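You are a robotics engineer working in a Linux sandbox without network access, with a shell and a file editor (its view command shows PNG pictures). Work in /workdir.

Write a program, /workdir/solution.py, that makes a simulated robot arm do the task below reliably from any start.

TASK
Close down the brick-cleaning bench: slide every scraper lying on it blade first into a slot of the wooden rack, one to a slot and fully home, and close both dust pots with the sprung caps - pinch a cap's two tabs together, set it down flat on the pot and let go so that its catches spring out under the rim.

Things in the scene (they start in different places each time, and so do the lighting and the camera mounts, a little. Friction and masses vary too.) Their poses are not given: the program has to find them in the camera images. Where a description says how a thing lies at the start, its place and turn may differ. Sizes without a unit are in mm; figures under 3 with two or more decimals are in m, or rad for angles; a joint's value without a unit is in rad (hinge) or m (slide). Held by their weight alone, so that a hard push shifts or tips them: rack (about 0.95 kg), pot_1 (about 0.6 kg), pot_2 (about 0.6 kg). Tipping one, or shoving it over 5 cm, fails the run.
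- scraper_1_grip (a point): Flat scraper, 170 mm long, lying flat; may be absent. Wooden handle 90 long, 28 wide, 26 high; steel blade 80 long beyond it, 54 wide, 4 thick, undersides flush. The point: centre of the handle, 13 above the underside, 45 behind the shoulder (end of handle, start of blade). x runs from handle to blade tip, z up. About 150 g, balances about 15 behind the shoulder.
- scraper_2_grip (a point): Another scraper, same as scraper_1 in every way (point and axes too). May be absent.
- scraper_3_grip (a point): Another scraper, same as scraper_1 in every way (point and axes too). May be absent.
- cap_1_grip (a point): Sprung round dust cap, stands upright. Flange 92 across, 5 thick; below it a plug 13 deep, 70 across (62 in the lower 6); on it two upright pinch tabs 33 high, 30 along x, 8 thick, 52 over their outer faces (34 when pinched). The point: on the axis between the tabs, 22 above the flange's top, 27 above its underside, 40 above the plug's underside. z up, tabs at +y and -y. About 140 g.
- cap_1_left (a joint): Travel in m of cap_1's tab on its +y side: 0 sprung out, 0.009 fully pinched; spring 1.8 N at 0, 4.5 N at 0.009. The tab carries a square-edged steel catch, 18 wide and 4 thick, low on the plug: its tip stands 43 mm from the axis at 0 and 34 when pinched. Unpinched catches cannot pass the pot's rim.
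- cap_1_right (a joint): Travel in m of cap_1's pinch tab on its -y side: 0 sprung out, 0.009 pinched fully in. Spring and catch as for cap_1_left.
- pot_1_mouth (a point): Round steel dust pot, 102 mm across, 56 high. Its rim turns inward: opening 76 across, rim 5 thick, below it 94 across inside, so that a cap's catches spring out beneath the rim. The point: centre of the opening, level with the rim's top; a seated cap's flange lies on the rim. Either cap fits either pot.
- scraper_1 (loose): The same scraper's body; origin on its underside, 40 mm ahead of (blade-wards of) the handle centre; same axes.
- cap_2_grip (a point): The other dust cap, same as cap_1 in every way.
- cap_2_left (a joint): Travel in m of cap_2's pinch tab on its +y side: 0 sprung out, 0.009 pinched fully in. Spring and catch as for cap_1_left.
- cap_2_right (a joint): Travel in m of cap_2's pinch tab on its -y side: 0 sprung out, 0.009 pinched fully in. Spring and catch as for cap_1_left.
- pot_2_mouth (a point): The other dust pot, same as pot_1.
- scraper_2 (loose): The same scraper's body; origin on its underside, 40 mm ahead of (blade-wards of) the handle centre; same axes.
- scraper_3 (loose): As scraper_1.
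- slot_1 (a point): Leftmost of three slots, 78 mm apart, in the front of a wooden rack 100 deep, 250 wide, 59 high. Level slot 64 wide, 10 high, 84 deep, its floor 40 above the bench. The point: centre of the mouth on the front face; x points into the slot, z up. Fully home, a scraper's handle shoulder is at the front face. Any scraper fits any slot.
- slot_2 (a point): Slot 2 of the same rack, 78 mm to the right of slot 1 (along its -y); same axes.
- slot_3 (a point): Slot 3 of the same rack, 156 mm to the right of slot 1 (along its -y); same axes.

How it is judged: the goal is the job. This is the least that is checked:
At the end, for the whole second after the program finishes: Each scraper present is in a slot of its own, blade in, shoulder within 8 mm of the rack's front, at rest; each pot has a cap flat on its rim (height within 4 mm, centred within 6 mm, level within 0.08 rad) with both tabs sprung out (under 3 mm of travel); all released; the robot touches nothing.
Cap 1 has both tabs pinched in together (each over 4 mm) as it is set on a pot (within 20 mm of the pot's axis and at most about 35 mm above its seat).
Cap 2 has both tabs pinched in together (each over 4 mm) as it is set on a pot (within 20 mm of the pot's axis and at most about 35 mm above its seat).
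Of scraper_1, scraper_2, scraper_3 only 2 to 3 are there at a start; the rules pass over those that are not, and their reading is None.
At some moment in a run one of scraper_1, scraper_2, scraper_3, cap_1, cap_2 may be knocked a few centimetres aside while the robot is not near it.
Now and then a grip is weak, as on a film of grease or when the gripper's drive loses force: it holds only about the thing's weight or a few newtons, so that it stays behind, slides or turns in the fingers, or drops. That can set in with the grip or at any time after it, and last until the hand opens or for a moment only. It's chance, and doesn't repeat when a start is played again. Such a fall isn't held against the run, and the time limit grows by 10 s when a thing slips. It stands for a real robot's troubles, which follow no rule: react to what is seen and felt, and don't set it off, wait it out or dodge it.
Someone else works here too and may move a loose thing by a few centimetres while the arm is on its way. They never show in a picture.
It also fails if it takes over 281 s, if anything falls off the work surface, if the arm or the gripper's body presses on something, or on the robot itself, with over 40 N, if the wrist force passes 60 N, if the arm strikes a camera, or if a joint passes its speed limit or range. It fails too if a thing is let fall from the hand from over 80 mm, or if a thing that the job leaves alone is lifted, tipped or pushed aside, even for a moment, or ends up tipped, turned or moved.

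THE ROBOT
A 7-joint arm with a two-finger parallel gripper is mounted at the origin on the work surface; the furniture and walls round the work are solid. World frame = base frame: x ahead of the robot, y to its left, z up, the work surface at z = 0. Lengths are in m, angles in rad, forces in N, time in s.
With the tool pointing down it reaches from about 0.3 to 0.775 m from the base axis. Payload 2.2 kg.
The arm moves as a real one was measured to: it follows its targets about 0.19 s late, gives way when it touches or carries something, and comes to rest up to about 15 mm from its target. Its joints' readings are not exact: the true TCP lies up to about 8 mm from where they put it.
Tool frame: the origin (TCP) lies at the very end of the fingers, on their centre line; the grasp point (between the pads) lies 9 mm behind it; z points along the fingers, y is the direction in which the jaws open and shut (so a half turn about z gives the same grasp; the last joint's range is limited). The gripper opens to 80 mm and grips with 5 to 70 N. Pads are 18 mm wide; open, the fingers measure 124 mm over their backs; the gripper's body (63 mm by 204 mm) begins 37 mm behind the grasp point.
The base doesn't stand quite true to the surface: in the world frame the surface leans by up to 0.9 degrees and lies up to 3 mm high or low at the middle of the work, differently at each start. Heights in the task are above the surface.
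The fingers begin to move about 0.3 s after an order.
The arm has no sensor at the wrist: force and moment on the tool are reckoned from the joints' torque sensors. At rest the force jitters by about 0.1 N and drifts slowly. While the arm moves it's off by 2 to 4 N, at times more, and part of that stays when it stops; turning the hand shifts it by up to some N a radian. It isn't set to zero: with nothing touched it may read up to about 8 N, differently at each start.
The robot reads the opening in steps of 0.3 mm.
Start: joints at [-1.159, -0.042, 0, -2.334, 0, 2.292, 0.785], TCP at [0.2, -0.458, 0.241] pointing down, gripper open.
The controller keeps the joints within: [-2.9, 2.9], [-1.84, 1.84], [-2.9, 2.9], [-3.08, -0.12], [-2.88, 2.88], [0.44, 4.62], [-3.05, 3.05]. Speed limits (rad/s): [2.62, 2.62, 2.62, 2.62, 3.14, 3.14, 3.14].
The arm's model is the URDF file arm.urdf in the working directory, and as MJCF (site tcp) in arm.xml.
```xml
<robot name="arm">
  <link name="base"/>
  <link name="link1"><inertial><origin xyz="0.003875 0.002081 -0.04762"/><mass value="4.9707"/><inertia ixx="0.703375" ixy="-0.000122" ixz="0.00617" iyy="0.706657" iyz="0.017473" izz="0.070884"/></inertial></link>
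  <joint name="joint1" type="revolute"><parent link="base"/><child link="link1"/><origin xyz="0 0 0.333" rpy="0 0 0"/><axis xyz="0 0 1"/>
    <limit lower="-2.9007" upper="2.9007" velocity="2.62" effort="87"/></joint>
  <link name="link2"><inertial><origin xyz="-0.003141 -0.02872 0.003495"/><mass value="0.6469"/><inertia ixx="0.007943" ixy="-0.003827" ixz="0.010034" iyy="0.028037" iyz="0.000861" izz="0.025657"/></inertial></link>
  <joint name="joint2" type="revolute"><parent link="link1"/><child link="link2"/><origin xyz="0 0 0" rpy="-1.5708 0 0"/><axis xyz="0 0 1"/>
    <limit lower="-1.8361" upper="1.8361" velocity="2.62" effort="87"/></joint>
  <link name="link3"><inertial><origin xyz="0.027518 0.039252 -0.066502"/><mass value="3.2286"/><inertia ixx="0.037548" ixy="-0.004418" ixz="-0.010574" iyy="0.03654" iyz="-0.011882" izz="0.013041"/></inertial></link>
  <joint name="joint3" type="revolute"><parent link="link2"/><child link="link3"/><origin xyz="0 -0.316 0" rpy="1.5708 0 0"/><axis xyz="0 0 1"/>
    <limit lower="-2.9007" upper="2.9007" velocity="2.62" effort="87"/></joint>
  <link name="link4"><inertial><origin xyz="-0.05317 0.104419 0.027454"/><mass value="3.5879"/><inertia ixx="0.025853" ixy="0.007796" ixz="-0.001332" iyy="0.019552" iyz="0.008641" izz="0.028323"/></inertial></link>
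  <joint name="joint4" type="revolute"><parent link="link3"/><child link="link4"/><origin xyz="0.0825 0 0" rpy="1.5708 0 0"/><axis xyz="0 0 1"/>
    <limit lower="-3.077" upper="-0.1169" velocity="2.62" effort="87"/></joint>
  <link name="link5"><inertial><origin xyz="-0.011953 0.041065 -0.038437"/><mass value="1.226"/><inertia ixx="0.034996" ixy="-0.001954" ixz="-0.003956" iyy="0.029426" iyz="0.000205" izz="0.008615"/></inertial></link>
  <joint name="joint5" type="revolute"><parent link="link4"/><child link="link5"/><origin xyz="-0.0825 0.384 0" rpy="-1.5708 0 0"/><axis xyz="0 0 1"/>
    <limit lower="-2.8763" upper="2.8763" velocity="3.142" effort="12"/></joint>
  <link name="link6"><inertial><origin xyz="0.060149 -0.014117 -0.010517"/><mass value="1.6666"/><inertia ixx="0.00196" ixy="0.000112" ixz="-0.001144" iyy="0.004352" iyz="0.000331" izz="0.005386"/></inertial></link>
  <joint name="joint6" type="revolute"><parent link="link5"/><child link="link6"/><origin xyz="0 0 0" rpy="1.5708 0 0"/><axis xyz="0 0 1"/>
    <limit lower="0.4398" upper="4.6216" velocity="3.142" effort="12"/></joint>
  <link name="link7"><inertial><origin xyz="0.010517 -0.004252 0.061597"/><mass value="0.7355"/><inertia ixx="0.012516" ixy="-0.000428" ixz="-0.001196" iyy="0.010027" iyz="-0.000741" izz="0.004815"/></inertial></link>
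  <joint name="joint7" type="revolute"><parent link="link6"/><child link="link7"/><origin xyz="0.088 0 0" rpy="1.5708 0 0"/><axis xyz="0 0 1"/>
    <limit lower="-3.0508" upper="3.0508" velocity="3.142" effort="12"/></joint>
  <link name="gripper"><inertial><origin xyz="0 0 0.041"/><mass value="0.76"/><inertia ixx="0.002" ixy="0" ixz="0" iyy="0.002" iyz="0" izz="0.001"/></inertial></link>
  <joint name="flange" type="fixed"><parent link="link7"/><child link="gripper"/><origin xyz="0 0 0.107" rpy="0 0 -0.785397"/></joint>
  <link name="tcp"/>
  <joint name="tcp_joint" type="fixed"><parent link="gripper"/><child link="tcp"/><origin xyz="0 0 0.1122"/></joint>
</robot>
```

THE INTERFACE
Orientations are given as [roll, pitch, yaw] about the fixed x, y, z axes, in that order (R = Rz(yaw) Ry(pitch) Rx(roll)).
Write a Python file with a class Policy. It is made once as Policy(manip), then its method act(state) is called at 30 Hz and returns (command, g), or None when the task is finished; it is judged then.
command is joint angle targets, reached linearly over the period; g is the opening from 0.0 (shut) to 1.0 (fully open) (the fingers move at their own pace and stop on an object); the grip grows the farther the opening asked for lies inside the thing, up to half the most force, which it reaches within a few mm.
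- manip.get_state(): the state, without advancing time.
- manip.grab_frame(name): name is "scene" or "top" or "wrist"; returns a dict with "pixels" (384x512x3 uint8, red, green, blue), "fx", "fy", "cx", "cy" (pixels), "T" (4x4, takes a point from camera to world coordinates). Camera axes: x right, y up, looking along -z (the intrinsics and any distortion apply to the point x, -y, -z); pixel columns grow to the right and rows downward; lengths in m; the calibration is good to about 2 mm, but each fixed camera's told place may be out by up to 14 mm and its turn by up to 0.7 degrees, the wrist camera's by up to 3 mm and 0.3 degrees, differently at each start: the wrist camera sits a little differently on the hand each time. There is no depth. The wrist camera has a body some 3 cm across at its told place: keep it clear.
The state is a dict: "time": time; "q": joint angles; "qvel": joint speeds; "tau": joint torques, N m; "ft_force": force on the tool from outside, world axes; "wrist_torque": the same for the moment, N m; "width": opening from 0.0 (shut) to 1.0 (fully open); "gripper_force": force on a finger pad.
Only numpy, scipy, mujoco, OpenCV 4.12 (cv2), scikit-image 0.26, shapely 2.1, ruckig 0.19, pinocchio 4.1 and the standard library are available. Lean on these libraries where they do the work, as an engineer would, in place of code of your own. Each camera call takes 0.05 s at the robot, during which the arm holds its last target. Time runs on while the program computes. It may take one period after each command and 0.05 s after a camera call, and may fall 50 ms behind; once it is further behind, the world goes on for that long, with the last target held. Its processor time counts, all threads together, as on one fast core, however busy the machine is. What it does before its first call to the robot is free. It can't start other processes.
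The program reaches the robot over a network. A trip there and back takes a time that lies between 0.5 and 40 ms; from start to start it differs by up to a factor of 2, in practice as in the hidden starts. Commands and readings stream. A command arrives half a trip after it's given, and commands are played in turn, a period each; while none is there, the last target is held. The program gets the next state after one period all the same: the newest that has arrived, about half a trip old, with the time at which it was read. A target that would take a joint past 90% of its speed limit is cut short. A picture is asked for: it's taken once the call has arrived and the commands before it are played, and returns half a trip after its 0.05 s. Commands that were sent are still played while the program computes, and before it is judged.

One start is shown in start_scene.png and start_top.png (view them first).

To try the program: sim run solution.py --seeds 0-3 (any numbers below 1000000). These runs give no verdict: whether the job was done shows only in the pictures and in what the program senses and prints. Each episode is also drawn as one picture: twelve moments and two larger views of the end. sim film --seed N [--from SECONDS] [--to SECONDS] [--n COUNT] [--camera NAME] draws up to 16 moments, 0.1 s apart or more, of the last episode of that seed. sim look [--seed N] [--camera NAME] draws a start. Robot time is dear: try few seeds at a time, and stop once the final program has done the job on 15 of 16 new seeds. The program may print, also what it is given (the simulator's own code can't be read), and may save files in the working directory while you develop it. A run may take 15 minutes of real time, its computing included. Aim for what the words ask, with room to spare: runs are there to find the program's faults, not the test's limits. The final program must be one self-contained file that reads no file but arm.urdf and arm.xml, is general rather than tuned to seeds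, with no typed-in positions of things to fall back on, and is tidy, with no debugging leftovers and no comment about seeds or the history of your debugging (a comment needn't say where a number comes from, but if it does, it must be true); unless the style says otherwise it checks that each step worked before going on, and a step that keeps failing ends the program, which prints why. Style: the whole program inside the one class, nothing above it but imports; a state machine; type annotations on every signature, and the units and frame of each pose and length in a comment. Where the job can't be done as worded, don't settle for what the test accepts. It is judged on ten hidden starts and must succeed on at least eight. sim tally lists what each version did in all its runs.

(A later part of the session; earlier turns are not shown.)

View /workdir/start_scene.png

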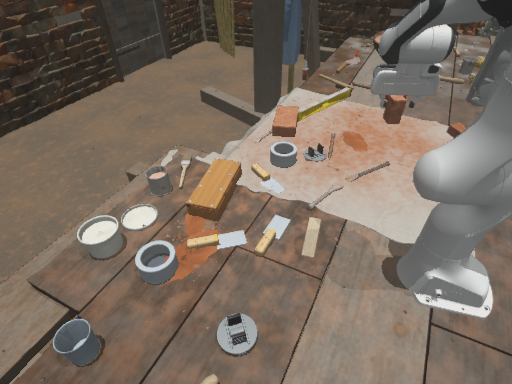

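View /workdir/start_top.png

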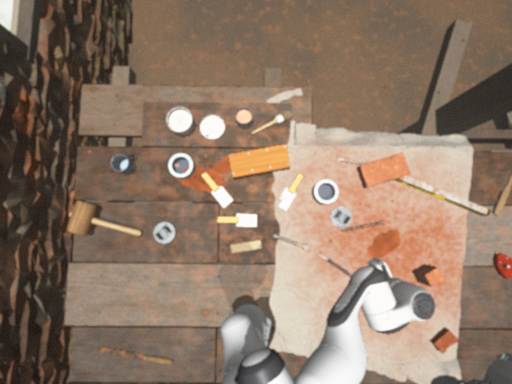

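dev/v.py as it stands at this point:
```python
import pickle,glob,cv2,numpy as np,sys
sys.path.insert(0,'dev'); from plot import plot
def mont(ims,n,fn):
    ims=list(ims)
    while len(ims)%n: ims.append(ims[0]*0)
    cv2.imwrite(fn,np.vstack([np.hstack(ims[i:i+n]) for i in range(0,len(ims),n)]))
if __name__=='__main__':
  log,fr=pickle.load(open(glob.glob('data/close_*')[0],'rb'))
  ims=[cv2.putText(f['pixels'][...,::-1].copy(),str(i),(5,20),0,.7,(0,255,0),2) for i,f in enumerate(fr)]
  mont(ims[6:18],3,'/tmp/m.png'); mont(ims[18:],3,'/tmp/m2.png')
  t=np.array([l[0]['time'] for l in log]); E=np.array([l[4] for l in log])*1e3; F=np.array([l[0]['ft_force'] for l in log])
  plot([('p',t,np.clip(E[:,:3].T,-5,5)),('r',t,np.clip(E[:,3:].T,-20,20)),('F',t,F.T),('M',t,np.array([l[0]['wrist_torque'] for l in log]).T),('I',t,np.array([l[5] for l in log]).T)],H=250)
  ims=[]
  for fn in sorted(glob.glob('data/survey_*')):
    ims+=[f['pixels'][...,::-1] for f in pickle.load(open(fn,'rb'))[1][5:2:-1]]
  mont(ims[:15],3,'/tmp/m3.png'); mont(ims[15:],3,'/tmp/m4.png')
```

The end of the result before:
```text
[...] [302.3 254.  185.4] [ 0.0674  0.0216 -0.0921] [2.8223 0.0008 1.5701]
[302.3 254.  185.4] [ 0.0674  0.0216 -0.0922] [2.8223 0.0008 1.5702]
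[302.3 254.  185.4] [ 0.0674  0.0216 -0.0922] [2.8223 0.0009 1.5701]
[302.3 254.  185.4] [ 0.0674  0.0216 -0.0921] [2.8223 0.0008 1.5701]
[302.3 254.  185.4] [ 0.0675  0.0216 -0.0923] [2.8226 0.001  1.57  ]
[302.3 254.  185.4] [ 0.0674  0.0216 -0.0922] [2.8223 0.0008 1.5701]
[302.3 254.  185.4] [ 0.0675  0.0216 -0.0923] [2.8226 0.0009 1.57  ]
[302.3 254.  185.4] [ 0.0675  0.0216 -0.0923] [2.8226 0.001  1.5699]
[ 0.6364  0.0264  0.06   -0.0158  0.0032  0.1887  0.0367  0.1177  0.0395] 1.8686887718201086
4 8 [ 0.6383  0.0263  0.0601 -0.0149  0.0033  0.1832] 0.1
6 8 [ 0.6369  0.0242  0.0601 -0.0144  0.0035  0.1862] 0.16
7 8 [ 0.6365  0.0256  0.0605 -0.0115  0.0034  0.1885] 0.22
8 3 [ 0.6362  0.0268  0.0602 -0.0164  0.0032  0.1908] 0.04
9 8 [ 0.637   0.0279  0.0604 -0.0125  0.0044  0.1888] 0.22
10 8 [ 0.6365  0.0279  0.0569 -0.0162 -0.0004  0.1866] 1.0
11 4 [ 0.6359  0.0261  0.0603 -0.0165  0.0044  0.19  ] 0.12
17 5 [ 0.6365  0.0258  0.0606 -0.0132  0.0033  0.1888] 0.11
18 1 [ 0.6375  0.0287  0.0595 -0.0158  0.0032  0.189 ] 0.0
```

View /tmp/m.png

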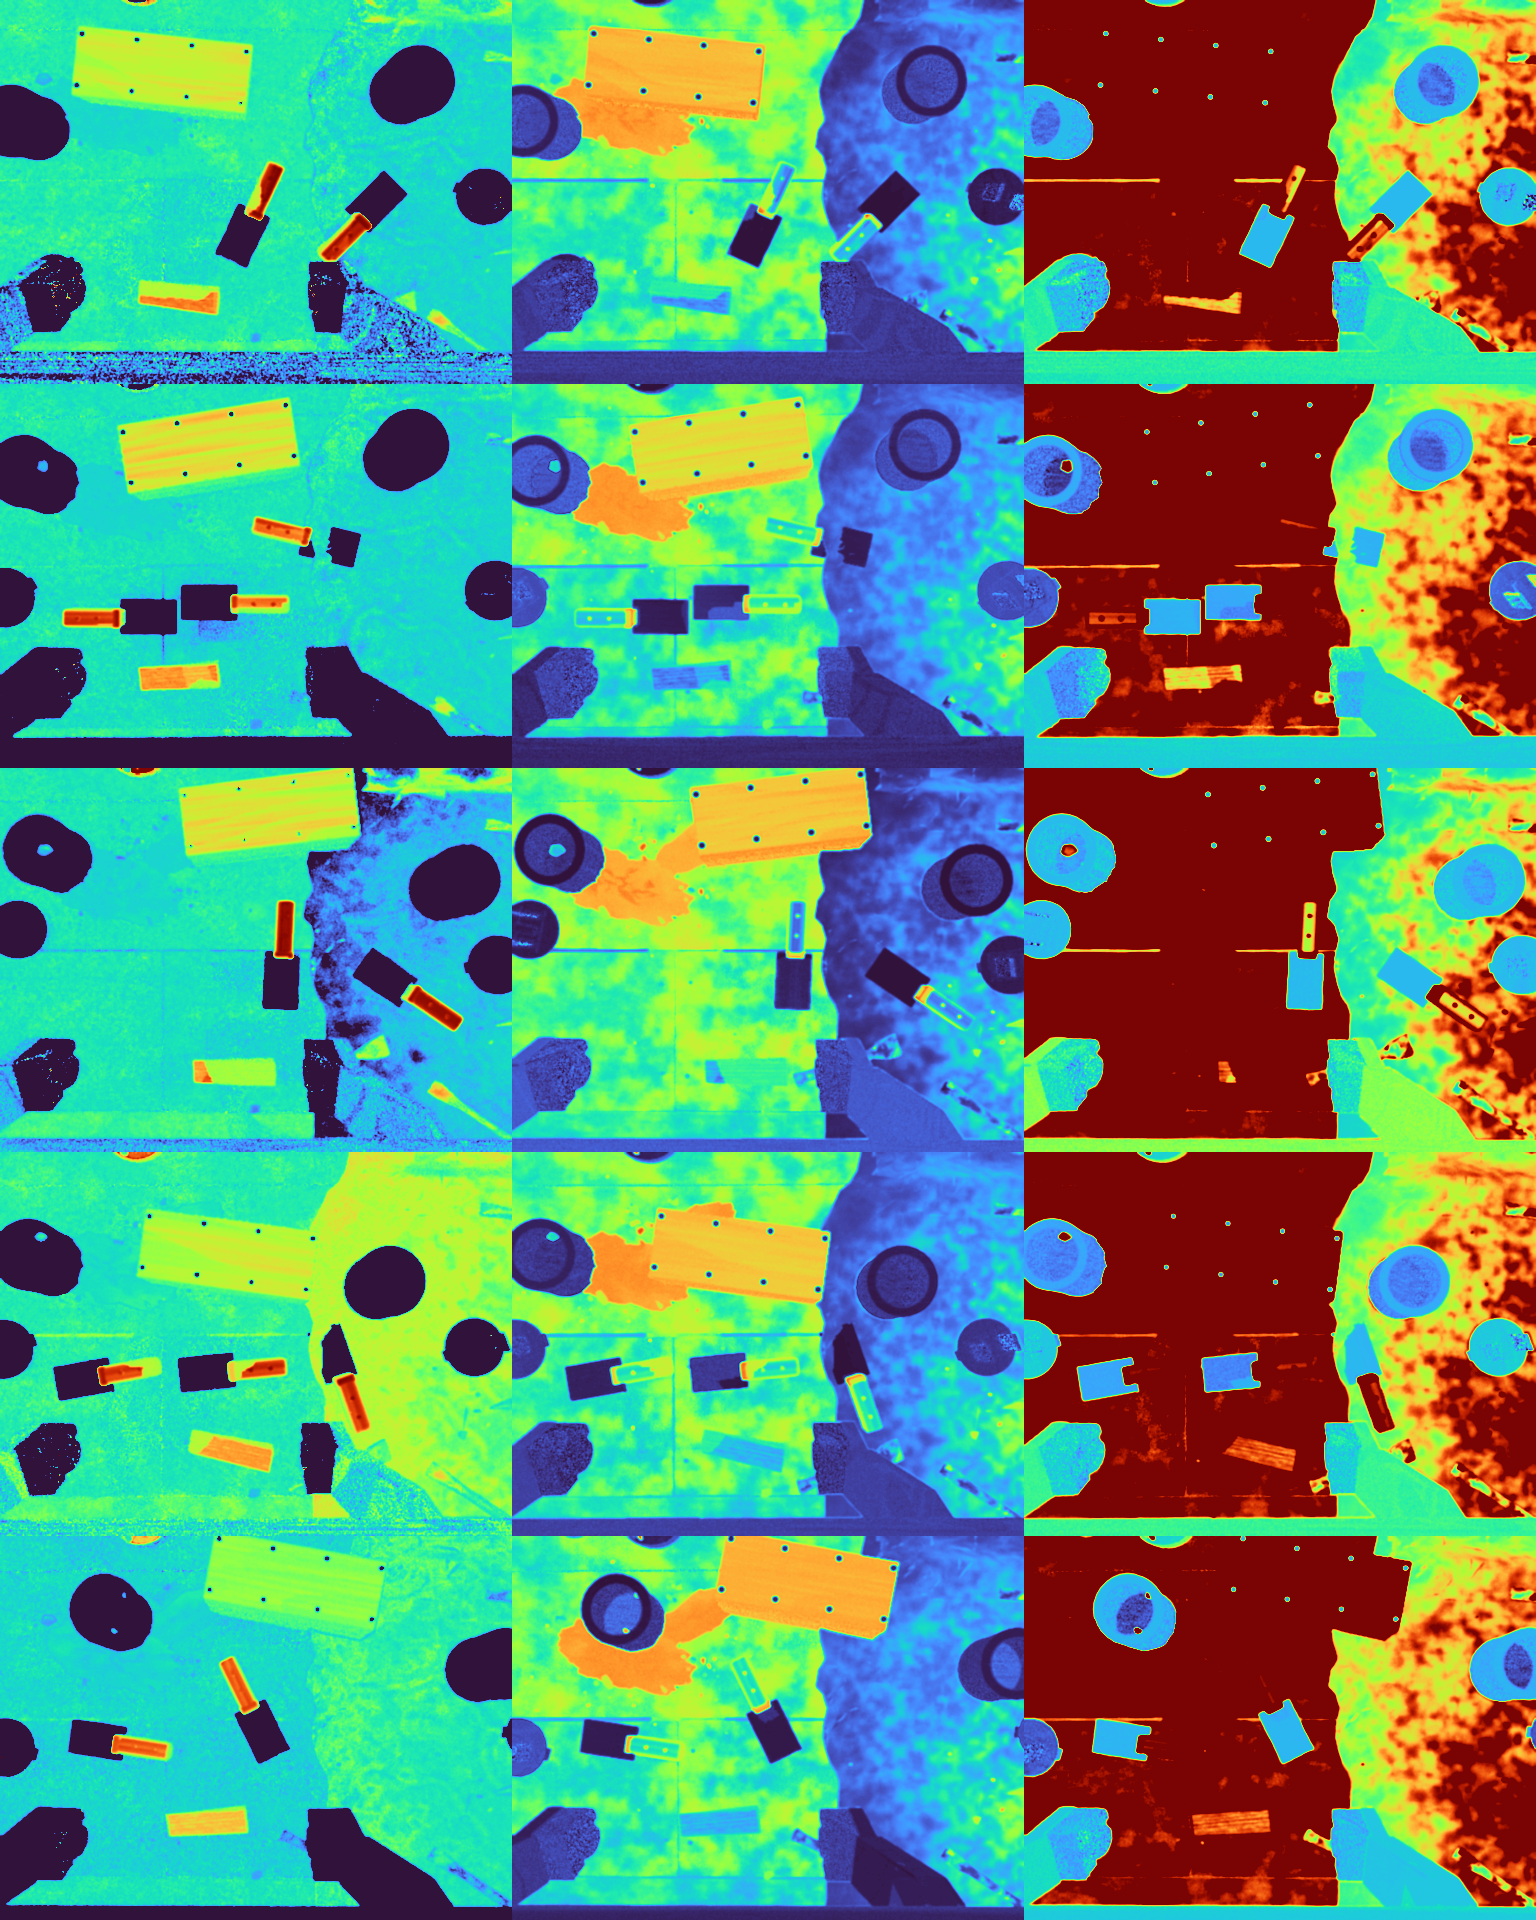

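```bash
cd /workdir; cat > solution.py <<'EOF'
"""Close down the brick-cleaning bench: rack the scrapers, then cap the dust pots."""
from collections import Counter, deque
from itertools import permutations
from types import SimpleNamespace
from typing import Any, Callable, Generator, Optional, Sequence

import cv2
import mujoco
import numpy as np
import ruckig
import shapely
from scipy.optimize import least_squares
from scipy.spatial.transform import Rotation


class Policy:
    """A state machine guided by the wrist camera.

    Each state is a generator that yields once per control period and returns the next state's name.

    Units: lengths in m, angles in rad, forces in N, torques in N m, times in s, picture places in px.
    A pose is [x, y, z, roll, pitch, yaw], in the world frame unless a comment names another.
    Frames:
      hand     origin at the TCP, x towards the wrist camera, y along the jaws, z up the fingers
      scraper  origin on the underside at the shoulder, x towards the blade's tip, z up
      cap      origin at the centre of the plug's underside, tabs at +y and -y, z up
      pot      origin at the centre of the mouth, z up
      rack     origin on the bench below the middle of the front face, x into the slots, z up
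    """

    Steps = Generator[None, None, Any]  # yields once per control period
    View = SimpleNamespace              # a wrist picture with its colour maps, made by _prepare
    Layer = tuple[str, float, Callable[[np.ndarray, np.ndarray], np.ndarray], float]  # see _search

    PERIOD = 1 / 30  # s
    MAX_TRIES = 6    # failures of one step on one thing before the program gives up

    # The things: lengths in m, each in the thing's own frame.
    BLADE_LENGTH, BLADE_HALF_WIDTH, BLADE_THICKNESS = 0.080, 0.027, 0.004
    HANDLE_LENGTH, HANDLE_HALF_WIDTH, HANDLE_HEIGHT = 0.090, 0.014, 0.026
    FLANGE_RADIUS, PLUG_DEPTH, FLANGE_TOP, TAB_TOP = 0.046, 0.013, 0.018, 0.051
    TAB_HALF_LENGTH, TAB_THICKNESS, TAB_OUTER = 0.015, 0.008, 0.026
    POT_RADIUS, MOUTH_RADIUS, POT_HEIGHT = 0.051, 0.038, 0.056
    RACK_DEPTH, RACK_HALF_WIDTH, RACK_HEIGHT = 0.100, 0.125, 0.059
    SLOT_Y = (0.078, 0.0, -0.078)
    SLIDE_HEIGHT = 0.043  # of the blade's underside when it is midway between a slot's floor and roof
    SCREWS = np.array([[x, y, 0.060] for x in (0.013, 0.087) for y in (-0.1175, -0.039, 0.039, 0.1175)])

    # The gripper: lengths in m, hand frame.
    FULL_OPENING = 0.080
    BODY_HEIGHT, BODY_HALF_X, BODY_HALF_Y = 0.046, 0.0315, 0.102
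    WRIST_LIMIT = 2.95  # rad, the most that joint 7 is turned

    # The arm's own impedance control and friction, fitted to its response.
    JOINT_STIFFNESS = np.array([40.0, 30.0, 50.0, 25.0, 35.0, 25.0, 10.0])  # N m/rad
    JOINT_DAMPING = np.array([5.7, 6.3, 5.0, 6.0, 3.5, 2.4, 1.3])           # N m s/rad
    JOINT_FRICTION = np.array([0.85, 1.03, 0.7, 0.71, 0.7, 0.73, 0.3])      # N m
    TOOL_STIFFNESS = np.repeat([400.0, 15.0], 3)                            # N/m, N m/rad
    TOOL_DAMPING = np.repeat([37.0, 2.0], 3)                                # N s/m, N m s/rad
    JOINT_LOW = np.array([-2.85, -1.8, -2.85, -3.03, -2.83, 0.5, -3.02])    # rad
    JOINT_HIGH = np.array([2.85, 1.8, 2.85, -0.17, 2.83, 4.55, 3.02])       # rad

    # Hand poses (world) from which the wrist camera covers the bench in front of the robot.
    SURVEY_POSES = [np.array([0.47, y, 0.40, 0.0, -0.32, 0.0]) for y in (-0.27, -0.09, 0.09, 0.27)]
    SURVEY_AREA = (np.array([0.57, 0.0]), np.array([0.30, 0.52]))  # centre and half size, m, world xy
    CELL = 0.003  # m, grid of the coarse search

    def __init__(self, manip: Any) -> None:
        cv2.setNumThreads(1)
        self.manip = manip
        self.model = mujoco.MjModel.from_xml_path("arm.xml")
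        self.data = mujoco.MjData(self.model)
        self._build_outlines()

        self.states: dict[str, Callable[[], Policy.Steps]] = {
            "start": self._start, "survey": self._survey, "choose": self._choose,
            "pick_scraper": self._pick_scraper, "insert": self._insert, "check_slot": self._check_slot,
            "push_home": self._push_home, "pick_cap": self._pick_cap, "seat_cap": self._seat_cap,
            "check_pot": self._check_pot, "put_down": self._put_down,
        }
        self.machine = self._run()
        self.failures: Counter = Counter()

        self.sensed: dict = {}                   # the newest robot state
        self.forces: deque = deque(maxlen=16)    # recent tool forces, N, world
        self.plan: deque = deque(maxlen=4)       # recent joint references, rad; the oldest is due now
        self.goal = np.zeros(6)                  # hand pose (world) of the newest joint reference
        self.opening = self.FULL_OPENING         # m, asked of the gripper
        self.trim = np.zeros(7)                  # N m, integral action of the outer loop
        self.mount = np.eye(4)                   # camera -> hand, m

        self.rack: Optional[np.ndarray] = None   # pose (world)
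        self.pots: list[np.ndarray] = []         # poses (world)
        self.scrapers: list[np.ndarray] = []     # poses (world) of those on the bench
        self.caps: list[np.ndarray] = []         # poses (world) of those not seated
        self.filled: set[int] = set()            # slots that hold a scraper
        self.closed: set[int] = set()            # pots that have their cap
        self.surveyed = False                    # nothing has been handled since the last survey

        self.kind = "scraper"                    # what is being handled: "scraper" or "cap"
        self.place = 0                           # the slot or pot it is meant for
        self.thing = np.zeros(6)                 # its pose (world) when last seen at rest
        self.origin = np.zeros(6)                # its pose (world) on the bench when it was chosen
        self.held: Optional[np.ndarray] = None   # its pose in the hand frame, while it is held

    def act(self, state: dict) -> Optional[tuple[np.ndarray, float]]:
        """Advance the state machine by one period; return joint targets (rad) and the opening (0 to 1)."""
        self.sensed = state
        self.forces.append(np.array(state["ft_force"]))
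        if self.plan:
            self.plan.append(self.plan[-1])
        else:
            self.plan.extend([np.array(state["q"])] * self.plan.maxlen)
            self.goal = self._hand()
        try:
            next(self.machine)
        except StopIteration:
            return None
        return self._servo(), self.opening / self.FULL_OPENING

    # ------------------------------------------------------------------ state machine

    def _run(self) -> Steps:
        """Run one state after another until the job is done or a step keeps failing."""
        name = "start"
        while name in self.states:
            name = yield from self.states[name]()
        if name == "done":
            print(f"Done: {len(self.filled)} scrapers racked and {len(self.closed)} pots closed.")
        elif self.held is not None:
            yield from self._put_down()

    def _retry(self, reason: str, then: str) -> str:
        """Count a failed step; name the state that recovers from it, or stop if it keeps failing."""
        key = (reason, self.kind, self.place)
        self.failures[key] += 1
        if self.failures[key] >= self.MAX_TRIES:
            print(f"Giving up at {self.sensed['time']:.0f} s: {reason} ({self.MAX_TRIES} times).")
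            return "failed"
        print(f"Recovering at {self.sensed['time']:.0f} s: {reason}.")
        return then

    def _start(self) -> Steps:
        """Read where the camera sits on the hand."""
        yield from self._wait(0.2)
        self.mount = np.linalg.inv(self._matrix(self._hand())) @ self.manip.grab_frame("wrist")["T"]
        return "survey"

    def _survey(self) -> Steps:
        """Look the bench over and list what is still to be put away."""
        self.opening = self.FULL_OPENING
        yield from self._rise(0.16)
        views = []
        for pose in self.SURVEY_POSES[::1 if self.goal[1] < 0 else -1]:
            yield from self._move(pose, speed=0.45)
            views.append((yield from self._look()))
        problem = self._read_bench(views)
        if problem:
            return self._retry(problem, "survey")
        self.surveyed = True
        return "choose"

    def _choose(self) -> Steps:
        """Take the next thing in turn: scrapers first, as closed pots stand in the gripper's way."""
        yield
        if not self.scrapers and not self.caps:
            return "done" if self.surveyed else "survey"
        self.surveyed = False
        index, slot, blocked = self._plan_scrapers() if self.scrapers else (0, 0, True)
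        if blocked and self.caps:
            self.kind = "cap"
            index, self.place = self._plan_caps()
            self.origin = self.thing = self.caps.pop(index)
        else:
            self.kind, self.place = "scraper", slot
            self.origin = self.thing = self.scrapers.pop(index)
        return "pick_" + self.kind

    def _pick_scraper(self) -> Steps:
        """Grip the scraper's handle with the camera on the blade's side, and lift it."""
        self.opening = 0.054
        for height in (0.13, 0.07):  # m, TCP above the scraper's underside
            for _ in range(3):
                before = self.thing
                yield from self._travel(self._over(self.thing, -0.03, height))
                found = self._locate_scraper((yield from self._look()), self.thing)
                if found is None:
                    return self._retry("the scraper is not where it was seen", "survey")
                self.thing = found
                if self._near(found, before, 0.015, 0.15):
                    break
        grip, height = self._best_grip(self.thing, self._obstacles(self.filled))
        grasp = self._over(self.thing, -grip, height)
        yield from self._move(self._raised(grasp, 0.03))
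        if (yield from self._feel(grasp, 0.035, 4.0)):
            yield from self._move(self._raised(self.goal, 0.002))
            if self.goal[2] > grasp[2] - height + self.HANDLE_HEIGHT - 0.005:
                yield from self._rise(self.goal[2] + 0.06)
                return self._retry("the hand met something above the scraper", "pick_scraper")
        if not (yield from self._grip_and_lift(0.080)):
            return self._retry("the scraper was not gripped", "put_down")
        if abs(self.held[4]) > 0.08 or abs(self.held[5]) > 0.06 or not 0.012 < self.held[0] < 0.06:
            return self._retry("the scraper sits askew in the fingers", "put_down")
        return "insert"

    def _insert(self) -> Steps:
        """Slide the held scraper into its slot, trying a little higher and lower if the tip is stopped."""
        start = -self.BLADE_LENGTH - 0.014  # m, rack x of the shoulder with the tip clear of the front
        for offset in (0.0, 0.0025, -0.0025):  # m, rack z
            look = self._holding(self._in_slot(self.place, start + 0.036, 0.045))
            yield from self._rise(look[2] - 0.01)
            yield from self._move(look)
            view = yield from self._look()
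            problem = self._check_hold(view)
            if problem:
                return self._retry(problem, "put_down")
            rack = self._fit_rack(view, self.rack, tilt=0.001)
            if rack is None:
                return self._retry("the rack is not where it was seen", "put_down")
            self.rack = rack
            yield from self._move(self._holding(self._in_slot(self.place, start, 0.035)))
            yield from self._move(self._holding(self._in_slot(self.place, start, offset)), speed=0.08)
            yield from self._settle()
            problem = self._check_hold((yield from self._look()))
            if problem:
                return self._retry(problem, "put_down")
            yield from self._move(self._holding(self._in_slot(self.place, start, offset)), speed=0.08)
            yield from self._settle()
            entered = self._holding(self._in_slot(self.place, start + 0.032, offset))
            if not (yield from self._feel(entered, 0.018, 2.5)):
                yield from self._feel(self._holding(self._in_slot(self.place, 0.001, offset)), 0.03, 3.0)
                yield from self._release(0.046)
                return "check_slot"
            yield from self._move(self._holding(self._in_slot(self.place, start, offset)), speed=0.06)
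        return self._retry("the blade does not enter the slot", "put_down")

    def _check_slot(self) -> Steps:
        """See from above whether the scraper is fully home."""
        yield from self._rise(self.goal[2] + 0.04)
        self.opening = self.FULL_OPENING
        above = self._compose(self.rack, np.array([0.0, self.SLOT_Y[self.place] / 2 + 0.02, 0, 0, 0, 0]))
        yield from self._move(self._over(above, -0.028, 0.20))
        view = yield from self._look()
        rack = self._fit_rack(view, self.rack, tilt=0.01)
        if rack is None:
            return self._retry("the rack is not where it was seen", "survey")
        self.rack = rack
        found = self._locate_racked(view, self.place)
        if found is None:
            return self._retry("the scraper is not in its slot", "survey")
        self.thing = found
        if self._relative(self.rack, found)[0] < -0.004:
            return self._retry("the scraper is not fully home", "push_home")
        self.filled.add(self.place)
        return "choose"

    def _push_home(self) -> Steps:
        """Push a scraper that stands out of its slot home, with the shut fingers behind its handle."""
        self.opening = 0.0
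        behind = self._relative(self.rack, self.thing)  # rack frame
        behind[0] -= self.HANDLE_LENGTH + 0.022
        behind[2:] = 0.036, 0.0, 0.0, 0.0
        behind[1] -= self.HANDLE_LENGTH * np.sin(self._relative(self.rack, self.thing)[5])
        start = self._compose(self.rack, behind)
        yield from self._travel(self._raised(start, 0.05))
        if not (yield from self._feel(start, 0.04, 4.0)):
            behind[0] = -self.HANDLE_LENGTH - 0.008
            yield from self._feel(self._compose(self.rack, behind), 0.015, 4.0)
            yield from self._move(self._over(self.goal, -0.008, 0.0))
        return "check_slot"

    def _pick_cap(self) -> Steps:
        """Pinch the cap's tabs together and lift it."""
        self.opening = 0.070
        for height in (0.14, 0.085):  # m, TCP above the plug's underside
            for _ in range(3):
                before = self.thing
                yield from self._travel(self._over(self.thing, 0.0, height))
                found = self._locate_cap([(yield from self._look())], self.thing)
                if found is None:
                    return self._retry("the cap is not where it was seen", "survey")
                self.thing = found
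                if self._near(found, before, 0.015, 0.2):
                    break
        grasp = self._over(self.thing, 0.0, 0.029)
        yield from self._move(self._raised(grasp, 0.032))
        if (yield from self._feel(grasp, 0.035, 4.0)) and self.goal[2] > grasp[2] + 0.006:
            yield from self._rise(self.goal[2] + 0.06)
            return self._retry("the hand met something above the cap", "pick_cap")
        if not (yield from self._grip_and_lift(0.072)):
            return self._retry("the cap was not pinched", "put_down")
        return "seat_cap"

    def _seat_cap(self) -> Steps:
        """Centre the pinched cap over its pot, set it down on the rim and let the catches spring out."""
        for back, height, spread in ((0.055, 0.022, 0.02), (0.0, 0.012, 0.002)):  # m, pot frame
            target = self._holding(self._on_pot(self.place, back, height))
            yield from self._rise(self._clear_height(target) - self.held[2])
            yield from self._move(np.r_[target[:2], max(target[2], self.goal[2]), target[3:]])
            yield from self._move(target)
            yield from self._settle()
            view = yield from self._look()
            problem = self._check_hold(view)
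            if problem:
                return self._retry(problem, "put_down")
            pot = self._locate_pot(view, self.pots[self.place], spread)
            if pot is None:
                return self._retry("the pot is not where it was seen", "put_down")
            self.pots[self.place] = pot
        yield from self._move(self._holding(self._on_pot(self.place, 0.0, 0.006)), speed=0.05)
        yield from self._settle()
        seat = self._holding(self._on_pot(self.place, 0.0, -self.PLUG_DEPTH))
        touched = yield from self._feel(self._raised(seat, -0.005), 0.015, 4.0)
        if not self._gripping():
            return self._retry("the grip has failed", "put_down")
        if not touched or self._hand()[2] > seat[2] + 0.003:
            yield from self._move(self._raised(seat, 0.035), speed=0.08)
            return self._retry("the cap does not sink onto the rim", "seat_cap")
        yield from self._release(0.070)
        return "check_pot"

    def _check_pot(self) -> Steps:
        """See from above whether the cap lies flat and centred on the pot with its tabs sprung out."""
        seated = self._on_pot(self.place, 0.0, -self.PLUG_DEPTH)
        yield from self._rise(self.goal[2] + 0.035)
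        yield from self._move(self._over(seated, 0.0, 0.105))
        view = yield from self._look()
        found = self._locate_cap([view], seated)
        if found is None:
            return self._retry("the cap is not on its pot", "survey")
        self.thing = found
        if not self._seated(found, self.place, 0.005, 0.003) or self._tab_travel(view, found) > 0.003:
            return self._retry("the cap is not seated", "pick_cap")
        self.closed.add(self.place)
        return "choose"

    def _put_down(self) -> Steps:
        """Set a badly held thing down where it came from, to be gripped afresh."""
        if self.held is None or self._width() < 0.015:
            self.held = None
            self.opening = 0.070
            yield from self._wait(0.8)
            return "survey"
        rest = self.origin.copy()
        rest[5] = self._yaw_within_reach(rest, margin=0.12)
        target = self._over(rest, -self.held[0], -self.held[2])
        if np.linalg.norm(target[:2] - self.goal[:2]) > 0.02:
            yield from self._rise(max(self._clear_height(target), 0.085) - self.held[2])
        yield from self._move(np.r_[target[:2], self.goal[2], target[3:]], speed=0.2)
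        yield from self._feel(self._raised(target, -0.004), 0.04, 3.5)
        yield from self._release(0.054 if self.kind == "scraper" else 0.070)
        self.thing = rest
        return "pick_" + self.kind

    # ------------------------------------------------------------------ gripping

    def _width(self) -> float:
        """The gripper's opening, m."""
        return self.sensed["width"] * self.FULL_OPENING

    def _gripping(self) -> bool:
        """Whether the fingers press on a handle, or hold both tabs pinched."""
        return 0.022 < self._width() < 0.037 and self.sensed["gripper_force"] > 10.0

    def _grip_and_lift(self, height: float) -> Steps:
        """Grip self.thing and lift its underside to `height` (m, world z); return whether it came along."""
        yield from self._settle()
        self.opening = 0.0
        yield from self._wait(1.1)
        self.held = self._relative(self._hand(), self.thing)
        self.held[[1, 3]] = 0.0
        if not self._gripping():
            return False
        yield from self._move(self._raised(self.goal, 0.02), speed=0.1)
        if self._check_hold((yield from self._look()), slack=2.5):
            return False
        yield from self._rise(height - self.held[2])
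        return True

    def _check_hold(self, view: View, slack: float = 1.0) -> str:
        """Measure self.held anew and mask the thing in `view`; say what is wrong with the grip, if anything."""
        if not self._gripping():
            return "the grip has failed"
        found = self._locate_held(view)
        if found is None:
            return "the thing has slipped in the fingers"
        change, self.held = np.abs(found - self.held), found
        if change[:3].max() > 0.002 * slack or change[4] > 0.04 * slack:
            return "the thing has slipped in the fingers"
        outline = self.blade_outline if self.kind == "scraper" else self.flange_outline
        pose = self._compose(view.hand, found)
        self._hide(view, self._transform(pose, outline[:, [0, 1, 5]]), 7)
        return ""

    def _release(self, opening: float) -> Steps:
        """Open the fingers to `opening` (m)."""
        self.opening = opening
        yield from self._wait(0.9)
        self.held = None

    def _holding(self, pose: np.ndarray) -> np.ndarray:
        """The hand pose (world) that puts the held thing at `pose` (world)."""
        return self._vector(self._matrix(pose) @ np.linalg.inv(self._matrix(self.held)))

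    def _in_slot(self, slot: int, x: float, z: float) -> np.ndarray:
        """Scraper pose (world) in line with a slot: shoulder at rack `x`, `z` above the sliding height (m)."""
        return self._compose(self.rack, np.array([x, self.SLOT_Y[slot], self.SLIDE_HEIGHT + z, 0, 0, 0]))

    def _on_pot(self, pot: int, back: float, z: float) -> np.ndarray:
        """Level cap pose (world) `z` above a pot's mouth and `back` towards the robot (m)."""
        mouth = self.pots[pot]
        return self._over(np.r_[mouth[:5], np.arctan2(mouth[1], mouth[0])], -back, z)

    def _seated(self, cap: np.ndarray, pot: int, aside: float, above: float) -> bool:
        """Whether `cap` (pose, world) is within `aside` and `above` (m) of its seat on a pot."""
        error = cap[:3] - self.pots[pot][:3] + [0.0, 0.0, self.PLUG_DEPTH]
        return bool(np.linalg.norm(error[:2]) < aside and abs(error[2]) < above)

    # ------------------------------------------------------------------ planning

    def _footprint(self, pose: np.ndarray, x0: float, x1: float, half_y: float) -> shapely.Polygon:
        """Plan view (m, world xy) of a rectangle given in the frame of `pose`."""
        corners = np.array([[x0, -half_y, 0], [x1, -half_y, 0], [x1, half_y, 0], [x0, half_y, 0]])
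        return shapely.Polygon(self._transform(pose, corners)[:, :2])

    def _obstacles(self, filled: set[int]) -> list[tuple[shapely.Polygon, float]]:
        """Tall things as (plan view in world xy, height above the bench), m, given the `filled` slots."""
        things = [(self._footprint(self.rack, 0.0, self.RACK_DEPTH, self.RACK_HALF_WIDTH), self.RACK_HEIGHT)]
        for slot in filled:
            handle = self._footprint(self._in_slot(slot, 0.0, 0.0), -self.HANDLE_LENGTH, 0.0, 0.018)
            things.append((handle, self.SLIDE_HEIGHT + self.HANDLE_HEIGHT))
        for index, pot in enumerate(self.pots):
            extra = self.TAB_TOP - self.PLUG_DEPTH if index in self.closed else 0.0
            things.append((shapely.Point(pot[:2]).buffer(self.POT_RADIUS), self.POT_HEIGHT + extra))
        for cap in self.caps:
            things.append((self._footprint(cap, -0.015, 0.015, self.TAB_OUTER), self.TAB_TOP))
        return things

    def _best_grip(self, scraper: np.ndarray,
                   obstacles: list[tuple[shapely.Polygon, float]]) -> tuple[float, float]:
        """TCP distance behind the shoulder and above the underside (m) at which the body clears `obstacles`."""
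        options = []
        for grip in (0.024, 0.034, 0.044):
            body = self._footprint(scraper, -grip - self.BODY_HALF_X, -grip + self.BODY_HALF_X, self.BODY_HALF_Y)
            tops = [top for shape, top in obstacles if shape.distance(body) < 0.005]
            height = max([0.008] + [top + 0.003 - self.BODY_HEIGHT for top in tops])
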